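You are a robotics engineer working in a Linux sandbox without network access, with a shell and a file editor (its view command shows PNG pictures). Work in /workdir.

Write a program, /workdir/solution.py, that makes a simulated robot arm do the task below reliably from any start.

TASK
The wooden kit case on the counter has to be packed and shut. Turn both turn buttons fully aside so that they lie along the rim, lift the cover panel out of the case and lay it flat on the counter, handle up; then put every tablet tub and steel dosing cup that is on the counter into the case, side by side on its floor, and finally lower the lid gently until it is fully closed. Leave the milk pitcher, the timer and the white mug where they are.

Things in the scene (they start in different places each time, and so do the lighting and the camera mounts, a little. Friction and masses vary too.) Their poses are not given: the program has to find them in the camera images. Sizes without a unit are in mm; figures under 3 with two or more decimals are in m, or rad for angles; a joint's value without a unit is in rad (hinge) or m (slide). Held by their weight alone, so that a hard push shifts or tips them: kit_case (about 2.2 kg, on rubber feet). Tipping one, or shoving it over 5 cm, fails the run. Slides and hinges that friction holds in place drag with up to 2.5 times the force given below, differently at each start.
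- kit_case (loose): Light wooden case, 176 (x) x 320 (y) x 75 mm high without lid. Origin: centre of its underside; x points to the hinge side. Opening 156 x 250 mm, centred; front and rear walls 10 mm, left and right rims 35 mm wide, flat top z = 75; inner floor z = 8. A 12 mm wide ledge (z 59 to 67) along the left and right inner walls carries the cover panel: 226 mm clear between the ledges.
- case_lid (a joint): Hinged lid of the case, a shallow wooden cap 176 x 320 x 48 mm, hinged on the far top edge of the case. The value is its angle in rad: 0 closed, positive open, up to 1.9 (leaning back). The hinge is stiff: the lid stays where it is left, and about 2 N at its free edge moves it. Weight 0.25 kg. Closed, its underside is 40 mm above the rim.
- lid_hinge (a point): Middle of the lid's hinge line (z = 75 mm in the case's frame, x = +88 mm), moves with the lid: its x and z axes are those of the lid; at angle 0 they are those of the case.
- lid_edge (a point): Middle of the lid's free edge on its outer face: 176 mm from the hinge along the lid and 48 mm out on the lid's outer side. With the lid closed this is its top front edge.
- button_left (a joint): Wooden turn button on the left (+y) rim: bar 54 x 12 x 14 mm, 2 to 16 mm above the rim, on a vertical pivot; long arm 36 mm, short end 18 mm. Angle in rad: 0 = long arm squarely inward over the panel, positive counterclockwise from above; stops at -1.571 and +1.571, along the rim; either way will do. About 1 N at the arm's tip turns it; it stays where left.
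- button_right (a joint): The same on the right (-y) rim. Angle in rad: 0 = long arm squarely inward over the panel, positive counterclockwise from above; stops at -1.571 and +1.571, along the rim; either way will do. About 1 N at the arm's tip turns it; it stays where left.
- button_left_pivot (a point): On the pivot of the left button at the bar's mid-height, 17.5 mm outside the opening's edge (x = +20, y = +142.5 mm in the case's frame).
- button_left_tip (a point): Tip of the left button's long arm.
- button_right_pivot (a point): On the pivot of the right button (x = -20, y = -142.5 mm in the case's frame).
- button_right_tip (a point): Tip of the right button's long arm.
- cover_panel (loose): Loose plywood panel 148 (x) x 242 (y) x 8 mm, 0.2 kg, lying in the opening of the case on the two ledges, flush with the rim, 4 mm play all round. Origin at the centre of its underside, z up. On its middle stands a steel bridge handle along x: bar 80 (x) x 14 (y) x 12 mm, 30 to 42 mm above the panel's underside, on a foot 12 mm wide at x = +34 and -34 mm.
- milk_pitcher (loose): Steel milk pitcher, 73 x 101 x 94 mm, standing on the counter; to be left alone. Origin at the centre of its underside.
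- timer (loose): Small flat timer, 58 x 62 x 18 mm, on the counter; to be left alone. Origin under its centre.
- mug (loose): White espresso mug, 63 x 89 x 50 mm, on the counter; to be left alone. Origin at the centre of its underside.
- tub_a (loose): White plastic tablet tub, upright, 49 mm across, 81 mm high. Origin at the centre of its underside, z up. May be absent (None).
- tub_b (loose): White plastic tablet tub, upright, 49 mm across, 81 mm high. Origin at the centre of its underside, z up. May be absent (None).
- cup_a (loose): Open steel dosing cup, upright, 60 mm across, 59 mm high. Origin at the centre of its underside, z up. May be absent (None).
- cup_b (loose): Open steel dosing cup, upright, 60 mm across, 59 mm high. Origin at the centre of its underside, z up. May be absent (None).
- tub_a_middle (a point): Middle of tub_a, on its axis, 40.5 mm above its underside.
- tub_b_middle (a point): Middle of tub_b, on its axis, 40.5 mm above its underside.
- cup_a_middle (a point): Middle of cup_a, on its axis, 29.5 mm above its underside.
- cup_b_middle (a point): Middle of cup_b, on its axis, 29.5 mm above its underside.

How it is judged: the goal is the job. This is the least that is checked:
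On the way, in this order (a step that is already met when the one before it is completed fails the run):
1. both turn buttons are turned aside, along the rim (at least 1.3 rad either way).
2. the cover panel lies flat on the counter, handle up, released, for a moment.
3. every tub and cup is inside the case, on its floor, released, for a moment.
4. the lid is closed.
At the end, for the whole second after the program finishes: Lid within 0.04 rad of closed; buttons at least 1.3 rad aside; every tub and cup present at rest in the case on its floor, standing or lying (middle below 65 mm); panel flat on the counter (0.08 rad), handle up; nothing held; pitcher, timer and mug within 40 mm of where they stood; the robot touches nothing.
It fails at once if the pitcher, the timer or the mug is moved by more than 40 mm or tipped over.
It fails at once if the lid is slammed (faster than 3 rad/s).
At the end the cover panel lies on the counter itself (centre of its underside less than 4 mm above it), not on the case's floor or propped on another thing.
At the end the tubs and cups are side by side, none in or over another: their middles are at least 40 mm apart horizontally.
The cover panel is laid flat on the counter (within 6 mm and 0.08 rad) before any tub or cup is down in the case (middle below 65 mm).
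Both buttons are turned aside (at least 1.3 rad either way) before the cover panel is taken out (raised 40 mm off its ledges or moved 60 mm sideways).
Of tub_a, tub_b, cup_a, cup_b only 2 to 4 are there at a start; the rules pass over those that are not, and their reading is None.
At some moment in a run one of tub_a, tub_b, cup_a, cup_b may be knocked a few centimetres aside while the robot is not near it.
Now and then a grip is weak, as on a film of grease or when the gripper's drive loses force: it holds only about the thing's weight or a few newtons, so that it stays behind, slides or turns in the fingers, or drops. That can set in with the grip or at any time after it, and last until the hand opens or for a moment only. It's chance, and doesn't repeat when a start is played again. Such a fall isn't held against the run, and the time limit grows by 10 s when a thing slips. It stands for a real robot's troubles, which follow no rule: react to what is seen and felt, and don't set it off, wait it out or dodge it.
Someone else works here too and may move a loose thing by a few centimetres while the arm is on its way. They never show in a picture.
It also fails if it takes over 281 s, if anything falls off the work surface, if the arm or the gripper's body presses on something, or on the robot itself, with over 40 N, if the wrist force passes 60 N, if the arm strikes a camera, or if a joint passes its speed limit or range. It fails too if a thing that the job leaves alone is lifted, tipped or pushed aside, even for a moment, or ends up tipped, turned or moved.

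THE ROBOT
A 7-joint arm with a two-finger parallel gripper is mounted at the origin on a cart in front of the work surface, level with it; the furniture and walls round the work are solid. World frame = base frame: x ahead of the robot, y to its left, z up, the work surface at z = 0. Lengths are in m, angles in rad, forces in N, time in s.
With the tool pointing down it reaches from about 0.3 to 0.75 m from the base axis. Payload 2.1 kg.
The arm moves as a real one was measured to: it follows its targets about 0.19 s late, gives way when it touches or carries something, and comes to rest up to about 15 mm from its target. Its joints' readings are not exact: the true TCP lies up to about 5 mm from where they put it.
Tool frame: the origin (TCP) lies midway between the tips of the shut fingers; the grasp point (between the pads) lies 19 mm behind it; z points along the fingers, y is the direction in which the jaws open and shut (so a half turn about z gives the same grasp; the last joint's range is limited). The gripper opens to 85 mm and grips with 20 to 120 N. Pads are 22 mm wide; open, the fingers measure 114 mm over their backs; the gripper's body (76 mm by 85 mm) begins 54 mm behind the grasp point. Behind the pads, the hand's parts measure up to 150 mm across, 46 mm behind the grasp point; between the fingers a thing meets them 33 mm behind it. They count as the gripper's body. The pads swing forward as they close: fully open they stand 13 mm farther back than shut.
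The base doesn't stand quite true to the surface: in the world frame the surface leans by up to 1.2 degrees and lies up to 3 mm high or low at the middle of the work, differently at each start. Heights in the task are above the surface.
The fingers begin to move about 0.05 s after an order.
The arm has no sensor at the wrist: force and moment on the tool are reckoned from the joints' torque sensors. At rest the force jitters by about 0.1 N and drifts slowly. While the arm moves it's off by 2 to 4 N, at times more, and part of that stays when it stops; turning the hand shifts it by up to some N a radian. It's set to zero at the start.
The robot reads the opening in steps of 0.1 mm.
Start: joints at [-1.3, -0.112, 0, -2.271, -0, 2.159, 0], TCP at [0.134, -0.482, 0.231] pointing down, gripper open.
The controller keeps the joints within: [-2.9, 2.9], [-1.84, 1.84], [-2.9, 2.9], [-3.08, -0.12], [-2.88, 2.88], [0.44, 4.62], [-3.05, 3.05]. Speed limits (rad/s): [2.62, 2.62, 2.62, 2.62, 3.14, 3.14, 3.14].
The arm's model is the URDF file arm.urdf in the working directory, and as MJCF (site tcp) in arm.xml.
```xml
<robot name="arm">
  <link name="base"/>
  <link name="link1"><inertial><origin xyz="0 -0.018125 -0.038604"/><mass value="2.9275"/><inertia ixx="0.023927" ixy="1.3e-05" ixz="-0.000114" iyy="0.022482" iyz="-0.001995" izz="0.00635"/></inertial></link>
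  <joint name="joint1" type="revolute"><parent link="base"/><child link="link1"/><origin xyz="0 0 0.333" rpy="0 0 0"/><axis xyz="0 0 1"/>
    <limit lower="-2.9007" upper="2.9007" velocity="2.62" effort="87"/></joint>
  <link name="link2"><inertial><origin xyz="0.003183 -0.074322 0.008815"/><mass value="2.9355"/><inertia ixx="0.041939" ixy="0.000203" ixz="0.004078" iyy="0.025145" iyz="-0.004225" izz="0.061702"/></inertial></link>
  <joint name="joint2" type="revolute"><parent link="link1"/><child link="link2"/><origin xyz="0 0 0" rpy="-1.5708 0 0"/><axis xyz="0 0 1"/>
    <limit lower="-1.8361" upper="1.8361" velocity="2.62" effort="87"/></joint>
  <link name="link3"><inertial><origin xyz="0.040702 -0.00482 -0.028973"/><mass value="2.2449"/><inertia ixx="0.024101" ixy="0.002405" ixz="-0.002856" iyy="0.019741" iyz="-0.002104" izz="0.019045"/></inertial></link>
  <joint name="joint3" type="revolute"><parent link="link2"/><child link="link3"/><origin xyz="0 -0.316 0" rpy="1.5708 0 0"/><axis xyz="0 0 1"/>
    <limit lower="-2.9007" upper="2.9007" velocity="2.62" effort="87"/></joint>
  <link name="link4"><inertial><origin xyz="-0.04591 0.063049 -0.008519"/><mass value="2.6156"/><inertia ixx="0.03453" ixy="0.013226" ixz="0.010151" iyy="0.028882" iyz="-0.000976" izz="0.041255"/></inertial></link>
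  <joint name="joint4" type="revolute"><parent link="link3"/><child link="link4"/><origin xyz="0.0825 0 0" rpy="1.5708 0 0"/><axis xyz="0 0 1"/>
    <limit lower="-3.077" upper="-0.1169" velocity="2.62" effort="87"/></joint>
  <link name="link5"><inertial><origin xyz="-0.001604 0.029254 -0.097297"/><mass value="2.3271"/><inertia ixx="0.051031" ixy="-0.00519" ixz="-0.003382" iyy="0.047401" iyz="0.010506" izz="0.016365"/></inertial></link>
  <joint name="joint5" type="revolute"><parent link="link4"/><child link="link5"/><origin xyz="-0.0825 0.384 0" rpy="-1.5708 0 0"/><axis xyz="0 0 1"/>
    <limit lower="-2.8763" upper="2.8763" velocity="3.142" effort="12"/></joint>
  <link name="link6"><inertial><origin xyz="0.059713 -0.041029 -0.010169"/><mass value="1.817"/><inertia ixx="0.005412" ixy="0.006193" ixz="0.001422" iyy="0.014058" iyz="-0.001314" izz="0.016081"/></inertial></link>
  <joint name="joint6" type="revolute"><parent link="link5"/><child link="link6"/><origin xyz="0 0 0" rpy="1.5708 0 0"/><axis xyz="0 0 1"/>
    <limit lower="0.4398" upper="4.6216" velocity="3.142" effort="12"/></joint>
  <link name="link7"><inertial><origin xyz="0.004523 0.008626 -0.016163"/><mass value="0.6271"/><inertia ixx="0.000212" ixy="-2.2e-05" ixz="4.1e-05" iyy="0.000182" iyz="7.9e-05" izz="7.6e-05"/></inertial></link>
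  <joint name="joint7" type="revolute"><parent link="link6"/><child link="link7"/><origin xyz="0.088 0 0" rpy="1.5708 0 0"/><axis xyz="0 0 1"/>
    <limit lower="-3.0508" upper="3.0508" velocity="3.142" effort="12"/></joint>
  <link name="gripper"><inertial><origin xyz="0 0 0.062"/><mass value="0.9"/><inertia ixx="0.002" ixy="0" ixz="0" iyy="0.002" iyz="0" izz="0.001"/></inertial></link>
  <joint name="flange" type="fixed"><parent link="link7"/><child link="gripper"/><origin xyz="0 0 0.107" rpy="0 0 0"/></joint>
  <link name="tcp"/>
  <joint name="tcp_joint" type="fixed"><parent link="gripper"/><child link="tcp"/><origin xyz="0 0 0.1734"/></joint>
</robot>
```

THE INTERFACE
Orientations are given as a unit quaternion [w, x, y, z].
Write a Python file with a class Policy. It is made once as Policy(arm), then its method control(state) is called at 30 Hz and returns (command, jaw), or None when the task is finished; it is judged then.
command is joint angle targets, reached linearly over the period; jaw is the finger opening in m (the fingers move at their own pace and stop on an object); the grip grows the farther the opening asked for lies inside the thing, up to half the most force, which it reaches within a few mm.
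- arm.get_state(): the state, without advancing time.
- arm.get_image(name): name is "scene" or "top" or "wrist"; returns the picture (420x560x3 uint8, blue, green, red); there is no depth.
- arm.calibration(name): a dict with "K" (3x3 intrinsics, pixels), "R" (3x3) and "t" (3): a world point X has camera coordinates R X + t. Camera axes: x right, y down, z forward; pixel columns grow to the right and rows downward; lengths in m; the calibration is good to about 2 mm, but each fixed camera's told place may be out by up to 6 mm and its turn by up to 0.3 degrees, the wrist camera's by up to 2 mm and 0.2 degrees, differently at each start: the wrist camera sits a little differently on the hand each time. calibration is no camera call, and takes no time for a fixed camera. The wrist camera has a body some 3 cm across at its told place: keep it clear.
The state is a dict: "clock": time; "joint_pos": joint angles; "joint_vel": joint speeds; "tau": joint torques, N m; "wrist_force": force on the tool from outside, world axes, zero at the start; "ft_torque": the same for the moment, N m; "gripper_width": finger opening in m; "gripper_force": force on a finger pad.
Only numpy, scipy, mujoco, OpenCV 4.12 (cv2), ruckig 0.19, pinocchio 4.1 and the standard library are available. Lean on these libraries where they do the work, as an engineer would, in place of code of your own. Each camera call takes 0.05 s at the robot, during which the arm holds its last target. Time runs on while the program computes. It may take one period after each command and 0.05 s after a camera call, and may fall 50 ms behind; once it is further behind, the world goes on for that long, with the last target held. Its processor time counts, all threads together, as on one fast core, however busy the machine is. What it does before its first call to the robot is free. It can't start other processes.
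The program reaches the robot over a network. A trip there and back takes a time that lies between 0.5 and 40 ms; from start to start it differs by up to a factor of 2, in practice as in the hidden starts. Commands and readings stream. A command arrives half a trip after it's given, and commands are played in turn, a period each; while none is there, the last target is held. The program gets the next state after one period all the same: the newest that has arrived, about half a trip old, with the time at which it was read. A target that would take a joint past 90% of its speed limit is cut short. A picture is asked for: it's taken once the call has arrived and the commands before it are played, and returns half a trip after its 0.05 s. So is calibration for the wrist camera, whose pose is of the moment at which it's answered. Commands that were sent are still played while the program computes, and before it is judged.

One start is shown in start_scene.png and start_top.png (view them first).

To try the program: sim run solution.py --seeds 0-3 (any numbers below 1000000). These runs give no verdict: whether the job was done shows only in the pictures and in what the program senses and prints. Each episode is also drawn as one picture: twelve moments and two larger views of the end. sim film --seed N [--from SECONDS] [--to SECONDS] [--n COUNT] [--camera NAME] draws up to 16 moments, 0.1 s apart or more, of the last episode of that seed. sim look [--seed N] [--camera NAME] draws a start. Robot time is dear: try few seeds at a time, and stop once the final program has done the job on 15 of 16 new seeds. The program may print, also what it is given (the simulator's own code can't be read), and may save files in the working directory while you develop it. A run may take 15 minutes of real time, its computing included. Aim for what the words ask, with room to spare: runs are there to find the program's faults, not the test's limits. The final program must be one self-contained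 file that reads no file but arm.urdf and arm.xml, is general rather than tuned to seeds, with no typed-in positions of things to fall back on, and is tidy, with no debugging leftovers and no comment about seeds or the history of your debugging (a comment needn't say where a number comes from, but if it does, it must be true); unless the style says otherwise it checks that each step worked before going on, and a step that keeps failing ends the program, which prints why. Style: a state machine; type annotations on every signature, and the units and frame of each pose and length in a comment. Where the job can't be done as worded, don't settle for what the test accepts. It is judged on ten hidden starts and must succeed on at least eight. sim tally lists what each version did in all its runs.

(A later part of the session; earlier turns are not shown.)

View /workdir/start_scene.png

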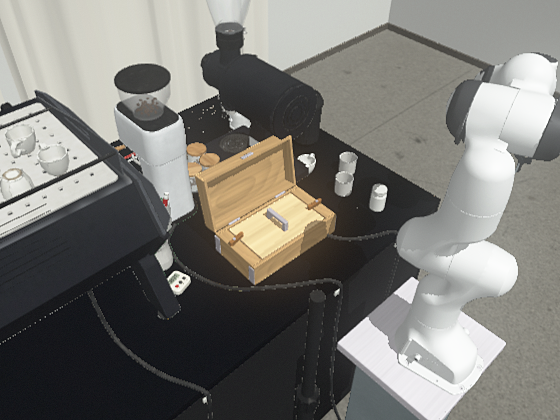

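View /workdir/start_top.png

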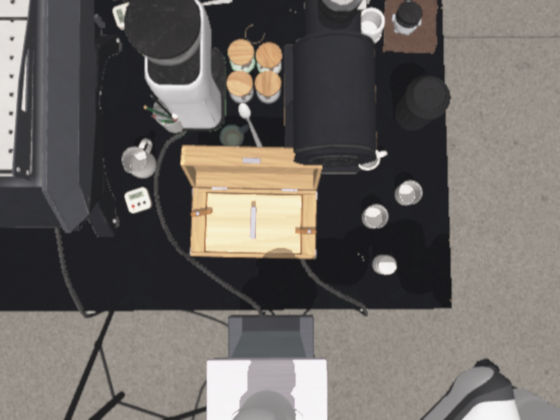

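```bash
cd /workdir; python3 - <<'E'
s=open('src/a_head.py').read()
a=s.index('  tool   origin');b=s.index('"""\nfrom')
s=s[:a]+'''  hand   origin at the TCP, y along the jaws' travel, z from the fingertips to the wrist, x away
         from the wrist camera: with no rotation the fingers point straight down.
A pose is [x, y, z, roll, pitch, yaw] (m, rad) in the world frame, unless its comment names another.
'''+s[b:]
s=s.replace("from collections import deque","from collections import Counter, deque").replace("dataclass, field","dataclass, replace")
s=s.replace("Array = np.ndarray\n","Array = np.ndarray\nSteps = Generator[None, None, Result]     # a routine that yields once per control tick\n").replace("import Any","import Any, TypeVar").replace("Array = np.ndarray","Array = np.ndarray\nResult = TypeVar(\"Result\")")
open('src/a_head.py','w').write(s)

s=open('src/c_motion.py').read()
a=s.index('def hand_rotation');b=s.index('def raised')
s=s[:a]+s[b:]
s=s.replace("np.array([pose[0], pose[1], height, pose[3], pose[4]])","np.r_[pose[:2], height, pose[3:]]")
s=s.replace("np.zeros(5) ","np.zeros(6) ").replace("wanted = hand_rotation(pose[3], pose[4])","wanted = rotation(pose)")
s=s.replace("self.data.site_xmat[0].reshape(3, 3).copy()","self.data.site_xmat[0].reshape(3, 3) * [1, -1, -1]").replace("the tool's axes in","the hand's axes in")
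s=s.replace("hand_pose(point, np.arctan2(axes[1, 0], axes[0, 0]), np.arcsin(axes[2, 0]))",'np.r_[point, Rotation.from_matrix(axes).as_euler("xyz")]')
s=s.replace("[1, 1, 1, TURN_RADIUS, TURN_RADIUS]","np.repeat([1, TURN_RADIUS], 3)")
s=s.replace("Generator[None, None, None]","Steps[None]").replace("Generator[None, None, bool]","Steps[bool]")
s=s.replace('''    def hold_here''','''    def solids(self) -> list[Array]:
        """World corners (m) of convex solids that enclose the arm, to mask it in pictures."""
        tcp, _ = self.forward(self.state["joint_pos"])
        joints = [*self.data.xpos[1:], tcp]
        cube = box(*[(-0.07, 0.07)] * 3)
        return [np.vstack([a + cube, b + cube]) for a, b in zip(joints, joints[1:])]

    def hold_here''')
open('src/c_motion.py','w').write(s)

s=open('src/b_vision.py').read()
a=s.index('@dataclass(frozen=True)\nclass Kind');b=s.index('@dataclass\nclass Item')
s=s[:a]+'''def compose(frame: Array, local: Array) -> Array:
    """The world pose of a pose given in the frame of another."""
    axes = Rotation.from_matrix(rotation(frame) @ rotation(local))
    return np.r_[to_world(frame, local[:3]), axes.as_euler("xyz")]


@dataclass(frozen=True)
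class Kind:
    """A solid of revolution."""
    name: str
    radius: float           # m, at the widest
    height: float           # m
    profile: tuple[tuple[float, float], ...]   # m, radius and height over the base of its rings

    @cached_property
    def corners(self) -> Array:
        """Points (m) on its rings, from its middle, z along its axis."""
        turn = np.linspace(0, 2 * np.pi, 32, endpoint=False)
        return np.array([[r * np.cos(a), r * np.sin(a), z - self.height / 2]
                         for r, z in self.profile for a in turn])


TUB = Kind("tub", 0.0245, 0.081, ((0.0233, 0.0), (0.0245, 0.004), (0.0245, 0.055), (0.023, 0.081)))
CUP = Kind("cup", 0.030, 0.059, ((0.0293, 0.0), (0.030, 0.004), (0.0295, 0.059)))
MUG = Kind("mug", 0.0315, 0.050, ((0.018, 0.0), (0.027, 0.020), (0.0315, 0.050)))


'''+s[b:]
s=s.replace('"""Points (m, world frame) on both end circles."""','"""Points (m, world frame) on its rings."""')
s=s.replace("hits = [(np.abs(offsets) < 1.6) & (clarity > 0.4) for *_, offsets, clarity in match(0.0)]","hits = [(np.abs(offsets) < tolerance) & (clarity > 0.4) for *_, offsets, clarity, tolerance in match(0.0)]")
s=s.replace("span = max(3.0, fraction * reach * view.scale(corners.mean(axis=0)))","scale = view.scale(corners.mean(axis=0))\n                span = max(3.0, (fraction * reach + 0.002) * scale)")
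s=s.replace("weights, offsets, clarity))","weights, offsets, clarity, 0.7 + 0.0008 * scale))")
a=s.index('def fit_item')
s=s[:a]+'''def fit_item(item: Item, spread: Sequence[float], views: Sequence[View], reach: float) -> Item:
    """Refine an item's pose; see `fit`."""
    pose, score = fit(lambda p: [to_world(p, item.kind.corners)], item.pose, spread, views, Finish.PALE, reach)
    return Item(item.kind, pose, score)


def identify(views: Sequence[View], pixel: Array, ground: float, lying: bool = True) -> Item:
    """The thing that best explains the pale patch at a pixel of the first view: a tub, cup or mug
    standing, or else a tub or cup `lying`, on a surface at world height `ground` (m)."""
    def attempt(kind: Kind, middle: float, pitch: float, yaw: float) -> Item:
        pose = np.r_[views[0].lift(pixel, ground + middle), 0.0, pitch, yaw]
        return fit_item(Item(kind, pose, 0.0), [0.02, 0.02, 0.0015, 0, 0, 0.5 if pitch else 0], views, 0.016)

    fits = [attempt(kind, kind.height / 2, 0.0, 0.0) for kind in (TUB, CUP, MUG)]
    if lying and max(item.score for item in fits) < 0.85:
        fits += [attempt(kind, kind.radius, np.pi / 2, yaw)
                 for kind in (TUB, CUP) for yaw in np.arange(4) * np.pi / 4]
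    return max(fits, key=lambda item: item.score)


def identify_propped(views: Sequence[View], pixel: Array, ground: float) -> Item:
    """Like `identify`, for a tub or cup that may lean or lie on something. Needs two views."""
    tilts = [(0.0, 0.0)] + [(1.0, yaw) for yaw in np.arange(6) * np.pi / 3]
    fits = [fit_item(Item(kind, np.r_[views[0].lift(pixel, ground + middle), 0.0, pitch, yaw], 0.0),
                     [0.02, 0.02, 0.02, 0.5, 0.5, 0], views, 0.02)
            for kind in (TUB, CUP) for middle in (0.045, 0.095) for pitch, yaw in tilts]
    return max(fits, key=lambda item: item.score)


def find_handle(view: View, height: float) -> list[Array]:
    """Rough level panel poses, one for each bar-shaped pale patch ringed by wood in a picture,
    supposing the panel's underside at a world height (m)."""
    wood = view.maps[Finish.WOOD] > 50
    mask = ((view.maps[Finish.PALE] > 45) & ~wood & (view.hidden == 0)).astype(np.uint8)
    mask = cv2.morphologyEx(mask, cv2.MORPH_OPEN, np.ones((5, 5)))
    poses = []
    for contour in cv2.findContours(mask, cv2.RETR_EXTERNAL, cv2.CHAIN_APPROX_NONE)[0]:
        points = view.lift(contour[:, 0], height + BAR_Z)
        centre, sides, angle = cv2.minAreaRect(points[:, :2].astype(np.float32))
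        patch = cv2.drawContours(np.zeros_like(mask), [contour], 0, 1, cv2.FILLED)
        ring = cv2.dilate(patch, np.ones((11, 11))) > cv2.dilate(patch, np.ones((5, 5)))
        if 0.055 < max(sides) < 0.125 and min(sides) < 0.05 and wood[ring].mean() > 0.5:
            yaw = np.radians(angle) + (np.pi / 2 if sides[1] > sides[0] else 0.0)
            poses.append(np.array([*centre, height, 0.0, 0.0, (yaw + np.pi / 2) % np.pi - np.pi / 2]))
    return poses


def find_panel(views: Sequence[View], case: Case) -> tuple[Array, float]:
    """The panel's pose, however it lies, from its handle in two pictures, and the fit's score."""
    fits = [fit(handle_solids, guess, [0.02, 0.02, 0.02, 0.2, 0.3, 0.2], views, Finish.PALE, 0.016)
            for height in case.pose[2] + np.array([0.0, 0.03, 0.06, 0.09])
            for guess in find_handle(views[0], height)]
    return max(fits, key=lambda found: found[1], default=(np.zeros(6), 0.0))


def finger_solids(pose: Array, width: float) -> list[Array]:
    """World corners (m) of solids that enclose the fingers, for a hand pose and opening (m)."""
    tip = 0.013 * (width / JAW_OPEN) ** 2 - 0.003
    solids = [box((-0.04, 0.04), (-0.045, 0.045), (0.073, 0.09))]
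    for side in (-1, 1):
        inner, back = side * (width / 2 - 0.002), side * (width / 2 + 0.017)
        solids.append(box((-0.013, 0.013), (inner, back), (tip, tip + 0.045)))
        solids.append(np.vstack([box((-0.02, 0.02), (inner + side * 0.004, back + side * 0.008), (tip + 0.042,)),
                                 box((-0.02, 0.02), (side * 0.015, side * 0.078), (0.08,))]))
    return [to_world(pose, solid) for solid in solids]


'''
open('src/b_vision.py','w').write(s)
E
cat > src/d_plan.py <<'E'
# ---------------------------------------------------------------------------------- planning

LEAN = 0.2                  # rad, by which the hand leans back, to keep the wrist off the open lid
GRIP_DEPTH = 0.038          # m, of the TCP below a standing item's top
FINGER_HALF = np.array([0.011, 0.007])    # m, hand frame: half the shut fingertips' size, x and y


@dataclass
class Column:
    """An obstacle: a rounded rectangle in plan, solid from the counter up to `top`."""
    centre: Array           # m, world x and y
    yaw: float              # rad
    half: Sequence[float]   # m, half the rectangle's sides, before rounding
    radius: float           # m, of the rounding
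    top: float              # m, world height

    def distance(self, points: Array) -> Array:
        """From world points (m); negative inside."""
        cos, sin = np.cos(self.yaw), np.sin(self.yaw)
        over = np.abs((points[..., :2] - self.centre) @ [[cos, -sin], [sin, cos]]) - self.half
        plan = np.linalg.norm(np.maximum(over, 0), axis=-1) + np.minimum(over.max(axis=-1), 0) - self.radius
        above = points[..., 2] - self.top
        return np.hypot(np.maximum(plan, 0), np.maximum(above, 0)) + np.minimum(np.maximum(plan, above), 0)


def item_column(item: Item) -> Column:
    axis, kind = item.axis, item.kind
    half = (np.hypot(*axis[:2]) * kind.height / 2, 0.0 if item.upright else kind.radius)
    return Column(item.pose[:2], np.arctan2(axis[1], axis[0]), half,
                  kind.radius if item.upright else 0.0, item.corners[:, 2].max())


def case_columns(case: Case) -> list[Column]:
    """The case's walls, ledges, turned buttons and open lid."""
    (x, y), (inner_x, inner_y) = CASE_HALF, CAVITY_HALF
    parts = [((-x, -inner_x), (-y, y), RIM_Z), ((inner_x, x), (-y, y), RIM_Z),
             ((x, x + 0.1), (-y, y), RIM_Z + LID_LENGTH)]
    for side in (LEFT, RIGHT):
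        parts += [((-x, x), (side * inner_y, side * y), LEDGE_Z), ((-x, x), (side * 0.125, side * y), RIM_Z),
                  (side * PIVOT[0] + np.array([-0.036, 0.018]), (side * 0.136, side * 0.149), BUTTON_Z)]
    tops = [to_world(case.pose, [np.mean(xs), np.mean(ys), top]) for xs, ys, top in parts]
    return [Column(top[:2], case.pose[5], (np.ptp(xs) / 2, np.ptp(ys) / 2), 0.0, top[2])
            for top, (xs, ys, _) in zip(tops, parts)]


def hand_spheres(opening: float) -> Array:
    """Spheres [x, y, z, radius] (m, hand frame) that stand for the hand at a jaw opening (m)."""
    spheres = [[0, 0, 0.115, 0.045], [0, 0, 0.21, 0.05],     # gripper body, wrist
               [-0.072, 0, 0.142, 0.025], [0.045, -0.045, 0.205, 0.03]]    # camera, the wrist's boss
    for side, x in product((-1, 1), (-1, 1)):
        spheres += [[x * 0.005, side * (opening / 2 + 0.007), z, 0.0075] for z in (0.012, 0.03)]
        spheres += [[x * 0.008, side * (opening / 2 + 0.012), 0.052, 0.012],
                    [x * 0.008, side * (opening / 4 + 0.041), 0.075, 0.013]]
    return np.array(spheres)


def clearance(points: Array, radii: Array | float, obstacles: Sequence[Column]) -> Array:
    """The least gap (m) to the obstacles of each set of spheres (world centres and radii, m)."""
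    return np.min([(column.distance(points) - radii).min(axis=-1) for column in obstacles], axis=0)


@dataclass
class Grasp:
    kind: Kind
    pose: Array             # of the hand
    held: Array             # the item's pose in the hand frame
    opening: float          # m, of the jaws on the way in
    gap: float              # m, between the hand and the nearest obstacle


def plan_grasp(item: Item, obstacles: Sequence[Column]) -> Grasp:
    """The grasp from above, across the item's axis, that keeps the hand clearest."""
    axis, kind = item.axis * np.sign(item.axis[2] + 1e-9), item.kind
    natural = 0.5 * np.arctan2(item.pose[1], item.pose[0])
    if axis[2] > 0.97:
        yaws = natural + np.linspace(-1.3, 1.3, 27)
    else:
        yaws = [natural + (np.arctan2(axis[1], axis[0]) - natural + np.pi / 2) % np.pi - np.pi / 2]
    rise = axis * (kind.height / 2 - GRIP_DEPTH) if item.upright else np.array([0, 0, -0.016])
    options = []
    for yaw, play, lean in product(yaws, (0.024, 0.014), (LEAN, 0.0)):
        pose = np.r_[item.pose[:3] + rise, 0.0, -lean, yaw]
        pose[:3] += rotation(pose)[:, 0] * 0.016 * np.tan(lean)     # the pads' middle meets the axis
        opening = min(2 * kind.radius + play, JAW_OPEN)
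        spheres = hand_spheres(opening)
        gap = float(clearance(to_world(pose, spheres[:, :3]), spheres[:, 3], obstacles))
        along = axis @ rotation(pose)
        held = np.r_[to_local(pose, item.pose[:3]), 0.0, np.arctan2(along[0], along[2]), 0.0]
        merit = min(gap, 0.014) + 0.4 * play + 0.03 * lean - 0.003 * abs(yaw - natural)
        options.append((merit, Grasp(kind, pose, held, opening, gap)))
    return max(options, key=lambda option: option[0])[1]


def resting_pose(grasp: Grasp, place: Array, yaw: float) -> Array:
    """The hand pose, at a yaw (rad), that rests the held item on a world point (m)."""
    squared = np.round((grasp.held[4] + grasp.pose[4]) / (np.pi / 2)) * np.pi / 2
    pose = np.array([0, 0, 0, 0, np.clip(squared - grasp.held[4], -0.35, 0.1), yaw])
    middle = to_world(pose, grasp.held[:3])
    lowest = to_world(pose, to_world(grasp.held, grasp.kind.corners))[:, 2].min()
    pose[:3] = place - [middle[0], middle[1], lowest]
    return pose


def plan_slot(case: Case, grasp: Grasp, stowed: Sequence[Item]) -> tuple[Array, float, float]:
    """Where to set the held item down: a point (m) and a hand yaw (rad) in the case frame, and
    the gap (m) left there. Cups go in front and the taller tubs behind, if there is room."""
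    obstacles = case_columns(case) + [item_column(item) for item in stowed]
    slots = box(np.arange(-0.048, 0.049, 0.004), np.arange(-0.084, 0.085, 0.004), (FLOOR_Z,))
    row = 0.037 if grasp.kind is TUB else -0.032
    detour = np.hypot(slots[:, 0] - row, np.abs(slots[:, 1]) - 0.052) - 0.01 * slots[:, 1]
    spheres = hand_spheres(2 * grasp.kind.radius + 0.010)
    body = to_world(grasp.held, grasp.kind.corners[::2])
    options = []
    for yaw in (0.0, -0.4, 0.4, -0.8, 0.8, -np.pi / 2, np.pi / 2):
        pose = resting_pose(grasp, np.zeros(3), case.pose[5] + yaw)
        points = to_world(case.pose, slots)[:, None] + to_world(pose, np.vstack([spheres[:, :3], body]))
        gaps = clearance(points, np.r_[spheres[:, 3], np.zeros(len(body))], obstacles)
        merits = np.minimum(gaps, 0.008) - 0.03 * detour - 0.002 * abs(yaw)
        best = np.argmax(merits)
        options.append((merits[best], slots[best], yaw, gaps[best]))
        if gaps[best] > 0.008:
            break
    return max(options, key=lambda option: option[0])[1:]


def plan_panel_spot(top: View, case: Case, items: Sequence[Item]) -> Array:
    """A panel pose on the barest stretch of dark counter near the case."""
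    cell = 0.004
    xs, ys = case.pose[0] + np.arange(-0.3, 0.2, cell), case.pose[1] + np.arange(-0.6, 0.6, cell)
    points = box(xs, ys, (case.pose[2],)).reshape(len(xs), len(ys), 3)
    pixels = top.project(points)
    grey = sample(top.colour[..., 1], pixels)
    marks = cv2.morphologyEx(grey, cv2.MORPH_GRADIENT, np.ones((3, 3))) > 12      # cables, dark edges
    taken = (grey > 95) | ~top.shows(pixels)
    for column in case_columns(case):
        taken |= column.distance(points) < 0.02
    for item in items:
        taken |= item_column(item).distance(points) < 0.07
    clutter = cv2.GaussianBlur((marks + 4.0 * taken).astype(np.float32), (0, 0), 0.008 / cell)
    awkward = 0.03 * np.linalg.norm(points - case.pose[:3], axis=2)
    awkward += np.maximum(np.abs(np.linalg.norm(points, axis=2) - 0.5) - 0.1, 0.0)
    patch = box(*[np.arange(-40, 41) * cell] * 2, (0.0,)).reshape(81, 81, 3)
    options = []
    for yaw in np.linspace(-0.4, 0.4, 9):
        inside = np.all(np.abs(to_local(np.array([0, 0, 0, 0, 0, yaw]), patch)[..., :2]) < PANEL_HALF, axis=2)
        cost = cv2.filter2D(clutter, -1, (inside / inside.sum()).astype(np.float32)) + awkward + 0.005 * abs(yaw)
        best = np.unravel_index(np.argmin(cost), cost.shape)
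        options.append((cost[best], np.r_[points[best], 0.0, 0.0, yaw]))
    return min(options, key=lambda option: option[0])[1]


def button_push(case: Case, side: int, turn: float, gap: float, height: float) -> Array:
    """The hand pose with the shut fingertips `gap` (m) behind a button's long arm, when that is at
    `turn` (rad), and the TCP at `height` (m, case frame)."""
    reach = FINGER_HALF @ np.abs([np.cos(turn), np.sin(turn)])
    point = button_point(side, turn, 0.024, -(0.006 + reach + gap))
    return compose(case.pose, np.r_[point, height, 0.0, -LEAN, 0.0])


def lid_push(case: Case, angle: float, gap: float) -> Array:
    """The hand pose with the shut fingertips `gap` (m) behind the lid's outer face near its free
    edge, when the lid is at `angle` (rad). The left half of the edge has the most headroom."""
    edge = replace(case, lid=angle).lid_point(LID_LENGTH, 0.07, LID_DEPTH)
    pose = compose(case.pose, np.array([0, 0, 0, 0, -LEAN, 0]))
    slope = min(angle, np.pi / 2 - LEAN)     # the tips lie on the face, or hook over the edge
    offset = 0.022 * np.array([np.cos(slope), 0, -np.sin(slope)]) + gap * np.array([np.sin(slope), 0, np.cos(slope)])
    pose[:3] = edge + rotation(case.pose) @ offset + FINGER_HALF[0] * rotation(pose)[:, 0]
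    return pose


E
cat > src/e_task.py <<'E'
# -------------------------------------------------------------------------------------- task

UP = np.array([0.0, 0.0, 1.0])
REACH = 0.79                # m from the base axis, beyond which nothing is sought
CLEAR_Z = 0.112             # m, case frame: what is carried passes over the case at this height
SURE, LIKELY = 0.8, 0.55    # fit scores
ASIDE = 1.47                # rad, the least turn accepted of a button
SQUEEZE = 0.009             # m, the jaws are asked this far into what they grip
ATTEMPTS = 6                # setbacks in one state that end the program


class State(Enum):
    SURVEY = auto()
    TURN_BUTTONS = auto()
    GRASP_PANEL = auto()
    LAY_PANEL = auto()
    CHECK_PANEL = auto()
    INSPECT_CASE = auto()
    PICK_ITEM = auto()
    STOW_ITEM = auto()
    CLOSE_LID = auto()
    DONE = auto()


class Setback(Exception):
    """A step did not work. The machine goes on in `resume`, or tries the same state again."""

    def __init__(self, reason: str, resume: State | None = None) -> None:
        super().__init__(reason)
        self.resume = resume


class Policy:
    def __init__(self, arm: Any) -> None:
        self.arm = arm
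        self.robot = Robot()
        self.case: Case | None = None
        self.spot: Array | None = None          # the panel pose to lay it down in
        self.panel: Array | None = None         # the panel's pose, if it is out of its seat
        self.wanted = 0                         # how many tubs and cups there are
        self.others: list[Column] = []          # the pale things that are to be left alone
        self.stowed: list[Item] = []
        self.item: Item | None = None           # the one to pick next
        self.grasp: Grasp | None = None
        self.grip_width = 0.0                   # m, the opening when the jaws closed on something
        self.machine = self.run()

    def control(self, state: dict[str, Any]) -> tuple[Array, float] | None:
        self.robot.sense(state)
        try:
            next(self.machine)
        except StopIteration:
            return None
        return self.robot.command()

    def run(self) -> Steps[None]:
        """The state machine: each handler does its step and returns the next state."""
        handlers = {State.SURVEY: self.survey, State.TURN_BUTTONS: self.turn_buttons,
                    State.GRASP_PANEL: self.grasp_panel, State.LAY_PANEL: self.lay_panel,
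                    State.CHECK_PANEL: self.check_panel, State.INSPECT_CASE: self.inspect_case,
                    State.PICK_ITEM: self.pick_item, State.STOW_ITEM: self.stow_item,
                    State.CLOSE_LID: self.close_lid}
        state, setbacks = State.SURVEY, Counter()
        while state is not State.DONE:
            try:
                state = yield from handlers[state]()
            except Setback as setback:
                self.report(f"{state.name}: {setback}")
                setbacks[state] += 1
                if setbacks[state] >= ATTEMPTS:
                    self.report(f"giving up: {state.name} failed {ATTEMPTS} times")
                    return
                state = setback.resume or state
                yield from self.robot.wait(0.3)
        self.report(f"done: {len(self.stowed)} items packed, lid closed")

    def report(self, message: str) -> None:
        print(f"{self.robot.state['clock']:6.1f} s  {message}")

    # Seeing

    def look(self, name: str) -> View:
        """A picture from a camera, with the robot masked."""
        image, told = self.arm.get_image(name), self.arm.calibration(name)
        view = View(image, *(np.asarray(told[key], float) for key in "KRt"),
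                    slop=0.0 if name == "wrist" else 3.0, hidden=np.zeros(image.shape[:2], np.uint8))
        robot = self.robot
        for solid in finger_solids(robot.pose, robot.width) if name == "wrist" else robot.solids():
            view.hide(solid)
        return view

    def look_from(self, pose: Array, jaw: float = JAW_OPEN) -> Steps[View]:
        """The wrist picture from a hand pose, with the jaws at an opening (m)."""
        yield from self.travel(pose, jaw)
        yield from self.robot.settle(0.006)
        return self.look("wrist")

    def look_at_case(self, y: float = 0.0) -> Steps[View]:
        """The wrist picture from over the case, at case y (m); brings the case's pose up to date."""
        view = yield from self.look_from(compose(self.case.pose, np.array([0.0, y, 0.285, 0, 0, 0])))
        self.track_case(view)
        return view

    def track_case(self, view: View) -> None:
        """Follow the case over the counter. A poor fit leaves its pose as it was."""
        for reach in (0.008, 0.045):
            case, score = fit_case(self.case, [reach, reach, 0, 0, 0, 3 * reach, 0], [view], reach)
            if score > LIKELY:
                self.case = case
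                return

    def ground(self, point: Array) -> float:
        """World height (m) of the case's floor or the counter, whichever is under a world point."""
        return self.case.counter_z(point) + (FLOOR_Z if self.case.surrounds(point) else 0.0)

    def patches(self, view: View) -> list[tuple[Array, Array, float]]:
        """Pixel, world point (m) and radius (m) of the pale patches within reach in a picture."""
        height = self.case.pose[2] + 0.05
        found = [(pixel, view.lift(pixel, height), radius) for pixel, radius in pale_blobs(view, height)]
        return [patch for patch in found if np.hypot(*patch[1][:2]) < REACH]

    def left_alone(self, point: Array) -> bool:
        """Whether a world point (m) is on one of the things to be left alone."""
        return any(np.linalg.norm(point[:2] - other.centre) < other.radius for other in self.others)

    def loose_items(self) -> list[Item]:
        """The tubs and cups that the fixed cameras see on the counter, the surest first."""
        top, scene = self.look("top"), self.look("scene")
        for solid in case_solids(np.r_[self.case.pose, self.case.lid]):
            scene.hide(solid)
        items = [identify([top, scene], pixel, self.ground(point)) for pixel, point, _ in self.patches(top)
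                 if not self.case.surrounds(point) and not self.left_alone(point)]
        items = [item for item in items if item.kind is not MUG and item.score > LIKELY]
        return sorted(items, key=lambda item: (item.score < 0.7, item.kind is TUB, item.pose[0]))

    def held_pose(self, view: View) -> tuple[Array, float]:
        """The held item's pose in the hand frame, from a wrist picture, and the fit's score."""
        hand, corners = self.robot.pose, self.grasp.kind.corners
        return fit(lambda p: [to_world(hand, to_world(p, corners))], self.grasp.held,
                   [0.005, 0.002, 0.01, 0, 0.15, 0], [view], Finish.PALE, 0.015)

    # Moving

    def go(self, waypoints: Sequence[Array], speed: float = FAST, carrying: bool = False) -> Steps[None]:
        """Move through hand poses, expecting to touch nothing and to keep what is carried."""
        if not (yield from self.robot.move(waypoints, speed, abort=self.lost if carrying else None)):
            if not (carrying and self.lost()):
                raise Setback("bumped into something")

    def route(self, goal: Array, height: float) -> list[Array]:
        """Hand poses that lead to `goal` at no less than a world height (m), in front of the lid."""
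        start = self.robot.target
        ends = [raised(pose, max(pose[2], height)) for pose in (start, goal)]
        (x0, y0, _), (x1, y1, _) = (to_local(self.case.pose, pose[:3]) for pose in ends)
        gates = []
        for y in np.array([-0.25, 0.25]) * (1 if y1 > y0 else -1):
            if min(y0, y1) < y < max(y0, y1):
                share = (y - y0) / (y1 - y0)
                gate = ends[0] + share * (ends[1] - ends[0])
                gate[:2] = to_world(self.case.pose, [min(x0 + share * (x1 - x0), -0.015), y, 0.0])[:2]
                if min(abs(y0), abs(y1)) < 0.25:
                    gate[3:] = ends[int(abs(y1) < abs(y0))][3:]
                gates.append(gate)
        return [ends[0], *gates, ends[1], goal]

    def travel(self, goal: Array, jaw: float) -> Steps[None]:
        """Take the empty hand to a pose over everything, and the jaws to an opening (m)."""
        height = self.case.pose[2] + 0.14
        if self.robot.target[2] < height - 0.02:
            yield from self.go([raised(self.robot.target, height)], CARRY)
        self.robot.jaw = jaw
        yield from self.go(self.route(goal, height))

    def touch_down(self, goal: Array, limit: float) -> Steps[float]:
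        """Lower the hand gently to a pose, or until it bears `limit` (N); return how far (m)
        above the pose it stopped."""
        yield from self.robot.move([goal], TOUCH, limit, UP)
        yield from self.robot.wait(0.15)
        return self.robot.pose[2] - goal[2]

    def grip(self, width: float, resume: State) -> Steps[None]:
        """Close the jaws on something of a known width (m)."""
        opening = self.robot.jaw
        yield from self.robot.set_jaw(width - SQUEEZE)
        self.grip_width = self.robot.width
        if abs(self.grip_width - width) > 0.005:
            yield from self.robot.set_jaw(opening)
            raise Setback(f"the jaws closed to {self.grip_width * 1000:.0f} mm, not {width * 1000:.0f}", resume)

    def lost(self) -> bool:
        """Whether what was gripped has left the jaws."""
        return self.robot.width < self.robot.jaw + 0.002

    # States

    def survey(self) -> Steps[State]:
        """Find the case, count the tubs and cups, and choose a place for the panel."""
        top, scene = self.look("top"), self.look("scene")
        self.case, score = find_case(top, scene)
        if score < LIKELY:
            raise Setback("no open case is seen")
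        for solid in case_solids(np.r_[self.case.pose, self.case.lid]):
            scene.hide(solid)
        items, self.others = [], []
        for pixel, point, radius in self.patches(top):
            if not self.case.surrounds(point):
                item = identify([top, scene], pixel, 0.0, lying=False)
                if item.kind is not MUG and item.score > SURE and identify([top], pixel, 0.0, lying=False).score > 0.9:
                    items.append(item)
                else:
                    self.others.append(Column(point[:2], 0.0, (0, 0), radius + 0.015, 0.1))
        self.wanted = len(items)
        self.spot = plan_panel_spot(top, self.case, items)

        view = yield from self.look_from(compose(self.case.pose, np.array([0.0, 0.0, 0.285, 0, 0, 0])))
        self.case, score = fit_case(self.case, [0.02, 0.02, 0.005, 0.012, 0.012, 0.05, 0.01], [view], 0.03)
        if score < LIKELY:
            raise Setback("the case is not where the fixed cameras saw it")
        self.report(f"found the case and {', '.join(item.kind.name for item in items)}")
        return State.TURN_BUTTONS

    def turn_buttons(self) -> Steps[State]:
        """Push each button round to its front stop, and look that it is there."""
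        view = yield from self.look_at_case()
        for side in (RIGHT, LEFT):
            turn, score = find_button(view, self.case, side)
            if score < LIKELY:
                raise Setback("a button is not seen clearly")
            if abs(turn) < ASIDE:
                yield from self.push_button(side, turn)
        view = yield from self.look_at_case()
        turns = [find_button(view, self.case, side) for side in (RIGHT, LEFT)]
        text = "buttons at {:.2f} and {:.2f} rad".format(*(turn for turn, _ in turns))
        if any(abs(turn) < ASIDE or score < LIKELY for turn, score in turns):
            raise Setback(text)
        self.report(text)
        return State.GRASP_PANEL

    def push_button(self, side: int, turn: float) -> Steps[None]:
        robot = self.robot
        yield from self.look_from(button_push(self.case, side, turn, 0.009, 0.14), jaw=0.0)
        yield from self.go([button_push(self.case, side, turn, 0.009, RIM_Z + 0.011)], SLOW)
        yield from self.touch_down(button_push(self.case, side, turn, 0.009, RIM_Z - 0.018), 4.0)
        touched = to_local(self.case.pose, robot.pose[:3])[2]
        if abs(touched - RIM_Z) > 0.010:
            raise Setback("the fingers did not come down beside the button")
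        height = touched + 0.005
        yield from self.go([button_push(self.case, side, turn, 0.009, height)], SLOW)
        yield from robot.settle()
        sweep = [button_push(self.case, side, t, 0.0, height) for t in np.linspace(turn, np.pi / 2, 10)]
        sweep.append(button_push(self.case, side, np.pi / 2, -0.014, height))
        yield from robot.move(sweep, 0.035, 8.0, side * rotation(self.case.pose)[:, 1])
        yield from robot.wait(0.2)
        yield from self.go([button_push(self.case, side, np.pi / 2, 0.008, z) for z in (height, 0.14)], CARRY)

    def grasp_panel(self) -> Steps[State]:
        """Grip the panel by its handle, in its seat or wherever it was last seen."""
        robot, case = self.robot, self.case
        seated = self.panel is None
        panel = compose(case.pose, np.array([0, 0, LEDGE_Z, 0, 0, 0])) if seated else self.panel
        above = np.array([0, 0, BAR_Z + 0.055, 0, 0, 0])
        view = yield from self.look_from(compose(panel, above), jaw=0.045)
        panel, score = fit(handle_solids, panel, [0.01, 0.01, 0.002, 0, 0, 0.05], [view], Finish.PALE, 0.014)
        if score < LIKELY:
            raise Setback("the handle is not where it was", State.CHECK_PANEL)
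        yield from self.go([compose(panel, np.array([0, 0, BAR_Z + 0.03, 0, 0, 0]))], CARRY)
        yield from robot.move([compose(panel, np.array([0, 0, BAR_Z - 0.016, 0, 0, 0]))], SLOW, 7.0, UP)
        yield from robot.settle()
        self.panel = panel
        yield from self.grip(BAR_WIDTH, State.CHECK_PANEL)
        return State.LAY_PANEL

    def lay_panel(self) -> Steps[State]:
        """Lift the panel clear of the case and set it down on the chosen spot."""
        robot, case = self.robot, self.case
        hang = BAR_Z - 0.016     # m, from the TCP down to the panel's underside
        goal = raised(self.spot, case.counter_z(self.spot) + hang)
        goal[3:5] = case.pose[3:5]
        start, height = robot.target, case.pose[2] + CLEAR_Z + hang
        if np.linalg.norm(start[:2] - goal[:2]) < 0.03:
            height = start[2] + 0.02
        yield from self.go([raised(start, height)], SLOW, carrying=True)
        path = [raised(goal, height), raised(goal, goal[2] + 0.012)]
        if case.surrounds(start[:3]):       # draw it away from the lid before turning it
            sideways = 0.4 * to_local(case.pose, goal[:3])[1]
            path.insert(0, np.r_[to_world(case.pose, [-0.03, sideways, 0.0])[:2], height, start[3:]])
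        if not self.lost():
            yield from self.go(path[:-1], CARRY, carrying=True)
        if not self.lost():
            yield from self.go(path[-1:], 0.15, carrying=True)
        if self.lost():
            self.panel = np.r_[robot.pose[:3], 0.0, 0.0, 0.0]
            raise Setback("the panel slipped out of the fingers", State.CHECK_PANEL)
        yield from self.touch_down(raised(goal, goal[2] - 0.014), 5.0)
        yield from robot.set_jaw(0.045)
        self.panel = self.spot
        return State.CHECK_PANEL

    def check_panel(self) -> Steps[State]:
        """Find the panel near where it was let go: is it flat on the counter, clear of the case?"""
        case = self.case
        near = case.pose if self.panel is None else self.panel
        x, y = min(near[0], case.pose[0]) - 0.015, np.clip(near[1], -0.3, 0.3)
        views = []
        for offset in (0.0, -np.copysign(0.08, y)):
            views.append((yield from self.look_from(np.array([x + 0.015, y + offset, 0.27, 0, 0, 0]))))
        panel, score = find_panel(views, case)
        if score < LIKELY:
            self.panel = np.r_[(near[:3] + self.spot[:3]) / 2, 0.0, 0.0, 0.0]
            raise Setback("the panel is not seen")
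        self.panel = panel
        board, score = fit(board_solids, panel, [0.005, 0.005, 0.01, 0.1, 0.1, 0.05], views, Finish.WOOD, 0.015)
        corners = board_solids(board)[0][::2]
        gaps = [corner[2] - case.counter_z(corner) for corner in corners]
        if score > LIKELY and np.ptp(gaps) < 0.010 and abs(np.mean(gaps)) < 0.010:
            self.panel = board
            self.report("the panel lies flat on the counter")
            return State.INSPECT_CASE
        raise Setback("the panel is not flat on the counter", State.GRASP_PANEL)

    def inspect_case(self) -> Steps[State]:
        """See what is properly in the case, and choose the next thing to pick."""
        view = yield from self.look_at_case()
        loose = self.loose_items()
        patches = [(pixel, self.ground(self.case.pose)) for pixel, point, _ in self.patches(view)
                   if self.case.surrounds(point)]
        inside = [identify([view], *patch) for patch in patches]
        if any(item.score < 0.7 or item.kind is MUG for item in inside):
            views = [view, (yield from self.look_at_case(0.07))]
            inside = [identify(views, *patch) for patch in patches]
            inside = [item if item.score > 0.7 and item.kind is not MUG else identify_propped(views, *patch)
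                      for item, patch in zip(inside, patches)]
        self.stowed, misplaced = self.sort_contents(inside)
        if misplaced or loose:
            self.item = (misplaced + loose)[0]
            return State.PICK_ITEM
        if len(self.stowed) < self.wanted:
            yield from self.look_from(compose(self.case.pose, np.array([-0.1, -0.3, 0.285, 0, 0, 0])))
            loose = self.loose_items()
            if not loose:
                raise Setback(f"only {len(self.stowed)} of {self.wanted} items are seen")
            self.item = loose[0]
            return State.PICK_ITEM
        self.report(f"{len(self.stowed)} items are in the case, none on the counter")
        return State.CLOSE_LID

    def sort_contents(self, seen: Sequence[Item]) -> tuple[list[Item], list[Item]]:
        """Split the things seen over the case into those on its floor and those not."""
        distinct: list[Item] = []
        for item in sorted(seen, key=lambda item: -item.score):
            if item.score > 0.4 and all(np.linalg.norm(item.pose[:3] - o.pose[:3]) > 0.03 for o in distinct):
                distinct.append(item)
        stowed, misplaced = [], []
        for item in distinct:
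            local = to_local(self.case.pose, item.corners)
            down = local[:, 2].min() < FLOOR_Z + 0.012 and local[:, 2].max() < RIM_Z + 0.03
            within = np.all(np.abs(local.mean(axis=0)[:2]) < CAVITY_HALF)
            (stowed if down and within else misplaced).append(item)
        return stowed, misplaced

    def pick_item(self) -> Steps[State]:
        """Look at the chosen item from close by, plan a grasp among its neighbours, and grip it."""
        robot, case, item = self.robot, self.case, self.item
        obstacles = case_columns(case) + self.others
        grasp = plan_grasp(item, obstacles)
        view = yield from self.look_from(raised(grasp.pose, case.pose[2] + 0.2))
        patches = sorted(self.patches(view), key=lambda patch: np.linalg.norm(patch[1][:2] - item.pose[:2]))
        seen = [identify([view], pixel, self.ground(point)) for pixel, point, _ in patches
                if np.linalg.norm(point[:2] - item.pose[:2]) < 0.18 and not self.left_alone(point)]
        if case.surrounds(item.pose[:3]):
            item = fit_item(item, [0.003, 0.003, 0.003, 0.05, 0.05, 0], [view], 0.008)
        else:
            item = next((one for one in seen if one.kind is not MUG and one.score > LIKELY), None)
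        if item is None:
            raise Setback("no tub or cup is where one was seen", State.INSPECT_CASE)
        obstacles += [item_column(one) for one in seen
                      if np.linalg.norm(one.pose[:3] - item.pose[:3]) > 0.035 and one.score > 0.3]

        grasp = plan_grasp(item, obstacles)
        hover = max(item.corners[:, 2].max() + 0.03, case.pose[2] + 0.12)
        view = yield from self.look_from(raised(grasp.pose, hover), grasp.opening)
        close = fit_item(item, [0.01, 0.01, 0.002, 0, 0, 0 if item.upright else 0.1], [view], 0.012)
        if close.score < LIKELY or np.linalg.norm(close.pose[:2] - item.pose[:2]) > 0.012:
            self.item = item
            raise Setback(f"the {item.kind.name} has moved")
        grasp.pose[:3] += close.pose[:3] - item.pose[:3]
        yield from self.go([raised(grasp.pose, robot.target[2])], SLOW)
        if not (yield from robot.move([grasp.pose], 0.1, 7.0, UP)):
            raise Setback(f"the fingers met something over the {item.kind.name}", State.INSPECT_CASE)
        yield from robot.settle(0.002)
        grasp.held[:3] = to_local(robot.pose, close.pose[:3]) * [1, 0, 1]
        self.grasp, self.item = grasp, close
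        yield from self.grip(2 * item.kind.radius - 0.001, State.INSPECT_CASE)
        return State.STOW_ITEM

    def stow_item(self) -> Steps[State]:
        """Carry the gripped item to a free place in the case and set it down."""
        robot, grasp = self.robot, self.grasp
        slot, yaw, gap = plan_slot(self.case, grasp, self.stowed)
        entry = to_world(self.case.pose, [-0.032, slot[1], CLEAR_Z])
        entry = resting_pose(grasp, entry, self.case.pose[5] + yaw)
        yield from self.carry([raised(robot.target, entry[2])], 0.15)
        yield from robot.settle(0.006)
        held, score = self.held_pose(self.look("wrist"))
        slid = np.linalg.norm(held[:3] - grasp.held[:3]) > 0.012 or abs(held[4] - grasp.held[4]) > 0.25
        if slid and score > LIKELY:
            grasp.held = held
            yield from self.set_down(np.r_[self.item.pose[:2], self.ground(self.item.pose)], grasp.pose[5])
            raise Setback(f"the {grasp.kind.name} slid in the fingers and was put back", State.INSPECT_CASE)

        yield from self.carry(self.route(entry, entry[2]), CARRY)
        yield from robot.settle(0.006)
        view = self.look("wrist")
        held, score = self.held_pose(view)
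        if score > LIKELY:
            grasp.held = held
        view.hide(to_world(robot.pose, to_world(grasp.held, grasp.kind.corners)))
        self.track_case(view)
        yield from self.set_down(to_world(self.case.pose, slot), self.case.pose[5] + yaw)
        self.report(f"set a {grasp.kind.name} down in the case")
        return State.INSPECT_CASE

    def carry(self, waypoints: Sequence[Array], speed: float) -> Steps[None]:
        """Move the gripped item through hand poses."""
        yield from self.go(waypoints, speed, carrying=True)
        if self.lost():
            raise Setback(f"the {self.grasp.kind.name} slipped out of the fingers", State.INSPECT_CASE)

    def set_down(self, place: Array, yaw: float) -> Steps[None]:
        """Lower the gripped item onto a world point (m), with the hand at a yaw (rad); let go."""
        robot = self.robot
        goal = resting_pose(self.grasp, place, yaw)
        yield from self.carry([raised(goal, robot.target[2])], 0.15)
        yield from robot.settle(0.002)
        if (yield from robot.move([raised(goal, goal[2] + 0.010)], 0.1, 6.0, UP, self.lost)):
            yield from self.touch_down(raised(goal, goal[2] - 0.008), 3.5)
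        yield from robot.set_jaw(self.grip_width + 0.010)

    def close_lid(self) -> Steps[State]:
        """Draw the lid over by its outer face, press it shut, and look that it stays so."""
        robot = self.robot
        yield from self.look_at_case()
        self.measure_lid()
        case = self.case
        start = lid_push(case, case.lid, 0.014)
        over = max(start[2] + 0.05, robot.target[2])
        robot.jaw = 0.0
        yield from self.go([raised(robot.target, over), raised(start, over)], CARRY)
        yield from robot.settle(0.003)
        if not (yield from robot.move([start], SLOW, 6.0, UP)):
            yield from self.go([raised(robot.target, over)], SLOW)
            raise Setback("the fingers did not get behind the lid")
        angles = np.linspace(case.lid, 0.0, 24)
        yield from robot.move([lid_push(case, angle, 0.0) for angle in angles], SLOW)
        if to_local(case.pose, robot.pose[:3])[2] < RIM_Z + LID_DEPTH + 0.03:
            yield from self.touch_down(lid_push(case, 0.0, -0.015), 6.0)
        yield from self.go([raised(robot.target, case.pose[2] + 0.3)], CARRY)
        yield from self.look_from(compose(case.pose, np.array([-0.1, -0.25, 0.3, 0, 0, 0])))
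        score = self.measure_lid()
        if abs(self.case.lid) > 0.03 or score < LIKELY:
            raise Setback(f"the lid is at {self.case.lid:.2f} rad")
        return State.DONE

    def measure_lid(self) -> float:
        """Bring the lid's angle up to date, whatever it is now; return the fit's score."""
        views = [self.look(name) for name in ("wrist", "scene", "top")]
        fits = [fit_case(replace(self.case, lid=angle), [0.002, 0.002, 0, 0, 0, 0.01, 0.2], views, 0.025)
                for angle in (self.case.lid, *np.linspace(0.0, 1.8, 8))]
        self.case, score = max(fits, key=lambda found: found[1])
        return score
E
cat > dev/hook.py <<'E'


# ---- development hook
import pickle, time as _t, os
_LOG={'views':[],'ticks':[],'ev':[]}
_look=Policy.look
def look(self,name):
    v=_look(self,name); _LOG['views'].append((self.robot.state['clock'],name,v.image,v.K,v.R,v.t,v.slop,v.hidden.copy(),self.robot.pose,self.robot.width,None if self.case is None else np.r_[self.case.pose,self.case.lid])); return v
Policy.look=look
np.set_printoptions(suppress=True,precision=4,linewidth=200)
def _wrap(obj,name,fmt):
    f=obj[name] if isinstance(obj,dict) else getattr(obj,name)
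    def g(*a,**k):
        r=f(*a,**k); _LOG['ev'].append('%.1f %s %s'%(_LOG['ticks'][-1][0]['clock'] if _LOG['ticks'] else 0,name,fmt(a,r))); return r
    obj.__setitem__(name,g) if isinstance(obj,dict) else setattr(obj,name,g)
G=globals()
_it=lambda a,r:'%s %s %.2f'%(r.kind.name,r.pose,r.score)
_wrap(G,'identify',lambda a,r:'v%d%s '%(len(a[0]),'w' if a[0][0].slop==0 else 't')+_it(a,r));_wrap(G,'identify_propped',_it)
_wrap(G,'fit_case',lambda a,r:'%s %.3f %.2f'%(r[0].pose,r[0].lid,r[1]));_wrap(G,'find_button',lambda a,r:'%.2f %.2f'%r)
_wrap(G,'find_panel',lambda a,r:r);_wrap(G,'plan_panel_spot',lambda a,r:r);_wrap(G,'plan_slot',lambda a,r:r)
_wrap(G,'plan_grasp',lambda a,r:(r.pose,r.opening,round(r.gap,4)));_wrap(Policy,'held_pose',lambda a,r:(r[0]-a[0].grasp.held,r[1]))
_wrap(Policy,'report',lambda a,r:'>>>>>> '+a[1])
_fit=fit
def fit(shape,*a):
    r=_fit(shape,*a)
    if shape in (handle_solids,board_solids): _LOG['ev'].append('   %s %s %.2f'%(shape.__name__,r[0],r[1]))
    return r
_td=Policy.touch_down
def td(self,goal,limit):
    f=self.robot.force; r=yield from _td(self,goal,limit); _LOG['ev'].append('%.1f touch above goal %.1f  local %s dF %s'%(self.robot.state['clock'],r*1000,to_local(self.case.pose,self.robot.pose[:3]),self.robot.force-f)); return r
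Policy.touch_down=td
_ctl=Policy.control
def control(self,st):
    try: r=_ctl(self,st)
    except Exception:
        import traceback; traceback.print_exc(file=__import__('sys').stdout); r=None
    if r is not None and st['clock']>275: r=None
    if r is None:
        fn='/workdir/data/run_%d.pkl'%(_t.time_ns()//1000%10**10); pickle.dump(_LOG,open(fn,'wb')); print('LOG',fn)
    else: _LOG['ticks'].append((st,self.robot.target.copy(),r[1]))
    return r
Policy.control=control
E
cat > dev/go.sh <<'E'
#!/bin/bash
cd /workdir
cat src/a_head.py src/b_vision.py src/c_motion.py src/d_plan.py src/e_task.py > solution.py
[ -z "$1" ] && exit
cat solution.py dev/hook.py $2 > dev/devrun.py
sim run dev/devrun.py --seeds $1 > dev/last.txt; cat dev/last.txt
awk '/^seed [0-9]+:/{s=$2;sub(":","",s)} /LOG/{system("mv "$2" data/r"s".pkl")}' dev/last.txt
E
cat > dev/lib.py <<'E'
import sys,pickle,glob,time; sys.path.insert(0,'/workdir')
import numpy as np,cv2
from solution import *
np.set_printoptions(linewidth=200,suppress=True,precision=4)
def mk(d,n):
    im,c=d[n]; return View(im,np.array(c['K']),np.array(c['R']),np.array(c['t']),0 if n=='wrist' else 3,np.zeros(im.shape[:2],np.uint8))
def load(s): return pickle.load(open(f'/workdir/data/r{s}.pkl','rb'))
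def lv(x): return View(*x[2:7],x[7].copy())
def draw(im,v,solids,col=(0,255,0),k=1):
    for s in solids: cv2.polylines(im,[cv2.convexHull(((v.project(s)*k+(k-1)/2)*16).astype(np.int32))],True,col,1,cv2.LINE_AA,4)
def tile(ims,n,fn='/workdir/pics/w.png'):
    while len(ims)%n: ims.append(ims[0]*0)
    cv2.imwrite(fn,np.vstack([np.hstack(ims[i:i+n]) for i in range(0,len(ims),n)]))
if __name__=='__main__':
    L=load(sys.argv[1]);a,b=(float(x) for x in sys.argv[2:4]) if len(sys.argv)>3 else (0,999)
    t=0
    for e in L['ev']:
        if e[0]!=' ': t=float(e.split()[0])
        if a<=t<=b: print(e)
    ims=[]
    for x in L['views']:
        if a<=x[0]<=b and (x[1]=='wrist' or len(sys.argv)>4):
            im=x[2].copy();cv2.drawContours(im,cv2.findContours(x[7],cv2.RETR_LIST,cv2.CHAIN_APPROX_NONE)[0],-1,(255,0,255));cv2.putText(im,'%.1f'%x[0],(5,25),0,.9,(0,255,255),2);ims.append(im)
    k=1 if len(ims)<=9 else .7 if len(ims)<=20 else .55
    tile([cv2.resize(i,None,fx=k,fy=k,interpolation=cv2.INTER_AREA) for i in ims],3 if k==1 else 5 if k==.7 else 6)
E
chmod +x dev/go.sh; dev/go.sh
cat > dev/t_survey.py <<'E'
from lib import *
ims=[]
for s in range(12):
    d=pickle.load(open(f'data/s{s}.pkl','rb'));top,sc=mk(d,'top'),mk(d,'scene');t=time.time()
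    c,score=find_case(top,sc)
    for so in case_solids(np.r_[c.pose,c.lid]): sc.hide(so)
    o=[];items=[]
    for p,r in pale_blobs(top,.05):
        X=top.lift(p,.05)
        if np.hypot(*X[:2])<REACH and not c.surrounds(X):
            it=identify([top,sc],p,0,False);b=identify([top],p,0,False);o.append('%s %s %.2f/%.2f'%(X[:2].round(2),it.kind.name,it.score,b.score))
            if it.score>.8 and it.kind is not MUG: items.append(it)
    sp=plan_panel_spot(top,c,items);print(s,'%.2f %.2fs'%(score,time.time()-t),sp,'\n   ',' | '.join(o))
    im=cv2.resize(top.image,None,fx=1.5,fy=1.5);draw(im,top,board_solids(sp),k=1.5);ims.append(im[150:520,:700])
tile(ims,3)
E
OMP_NUM_THREADS=1 python3 dev/t_survey.py
```

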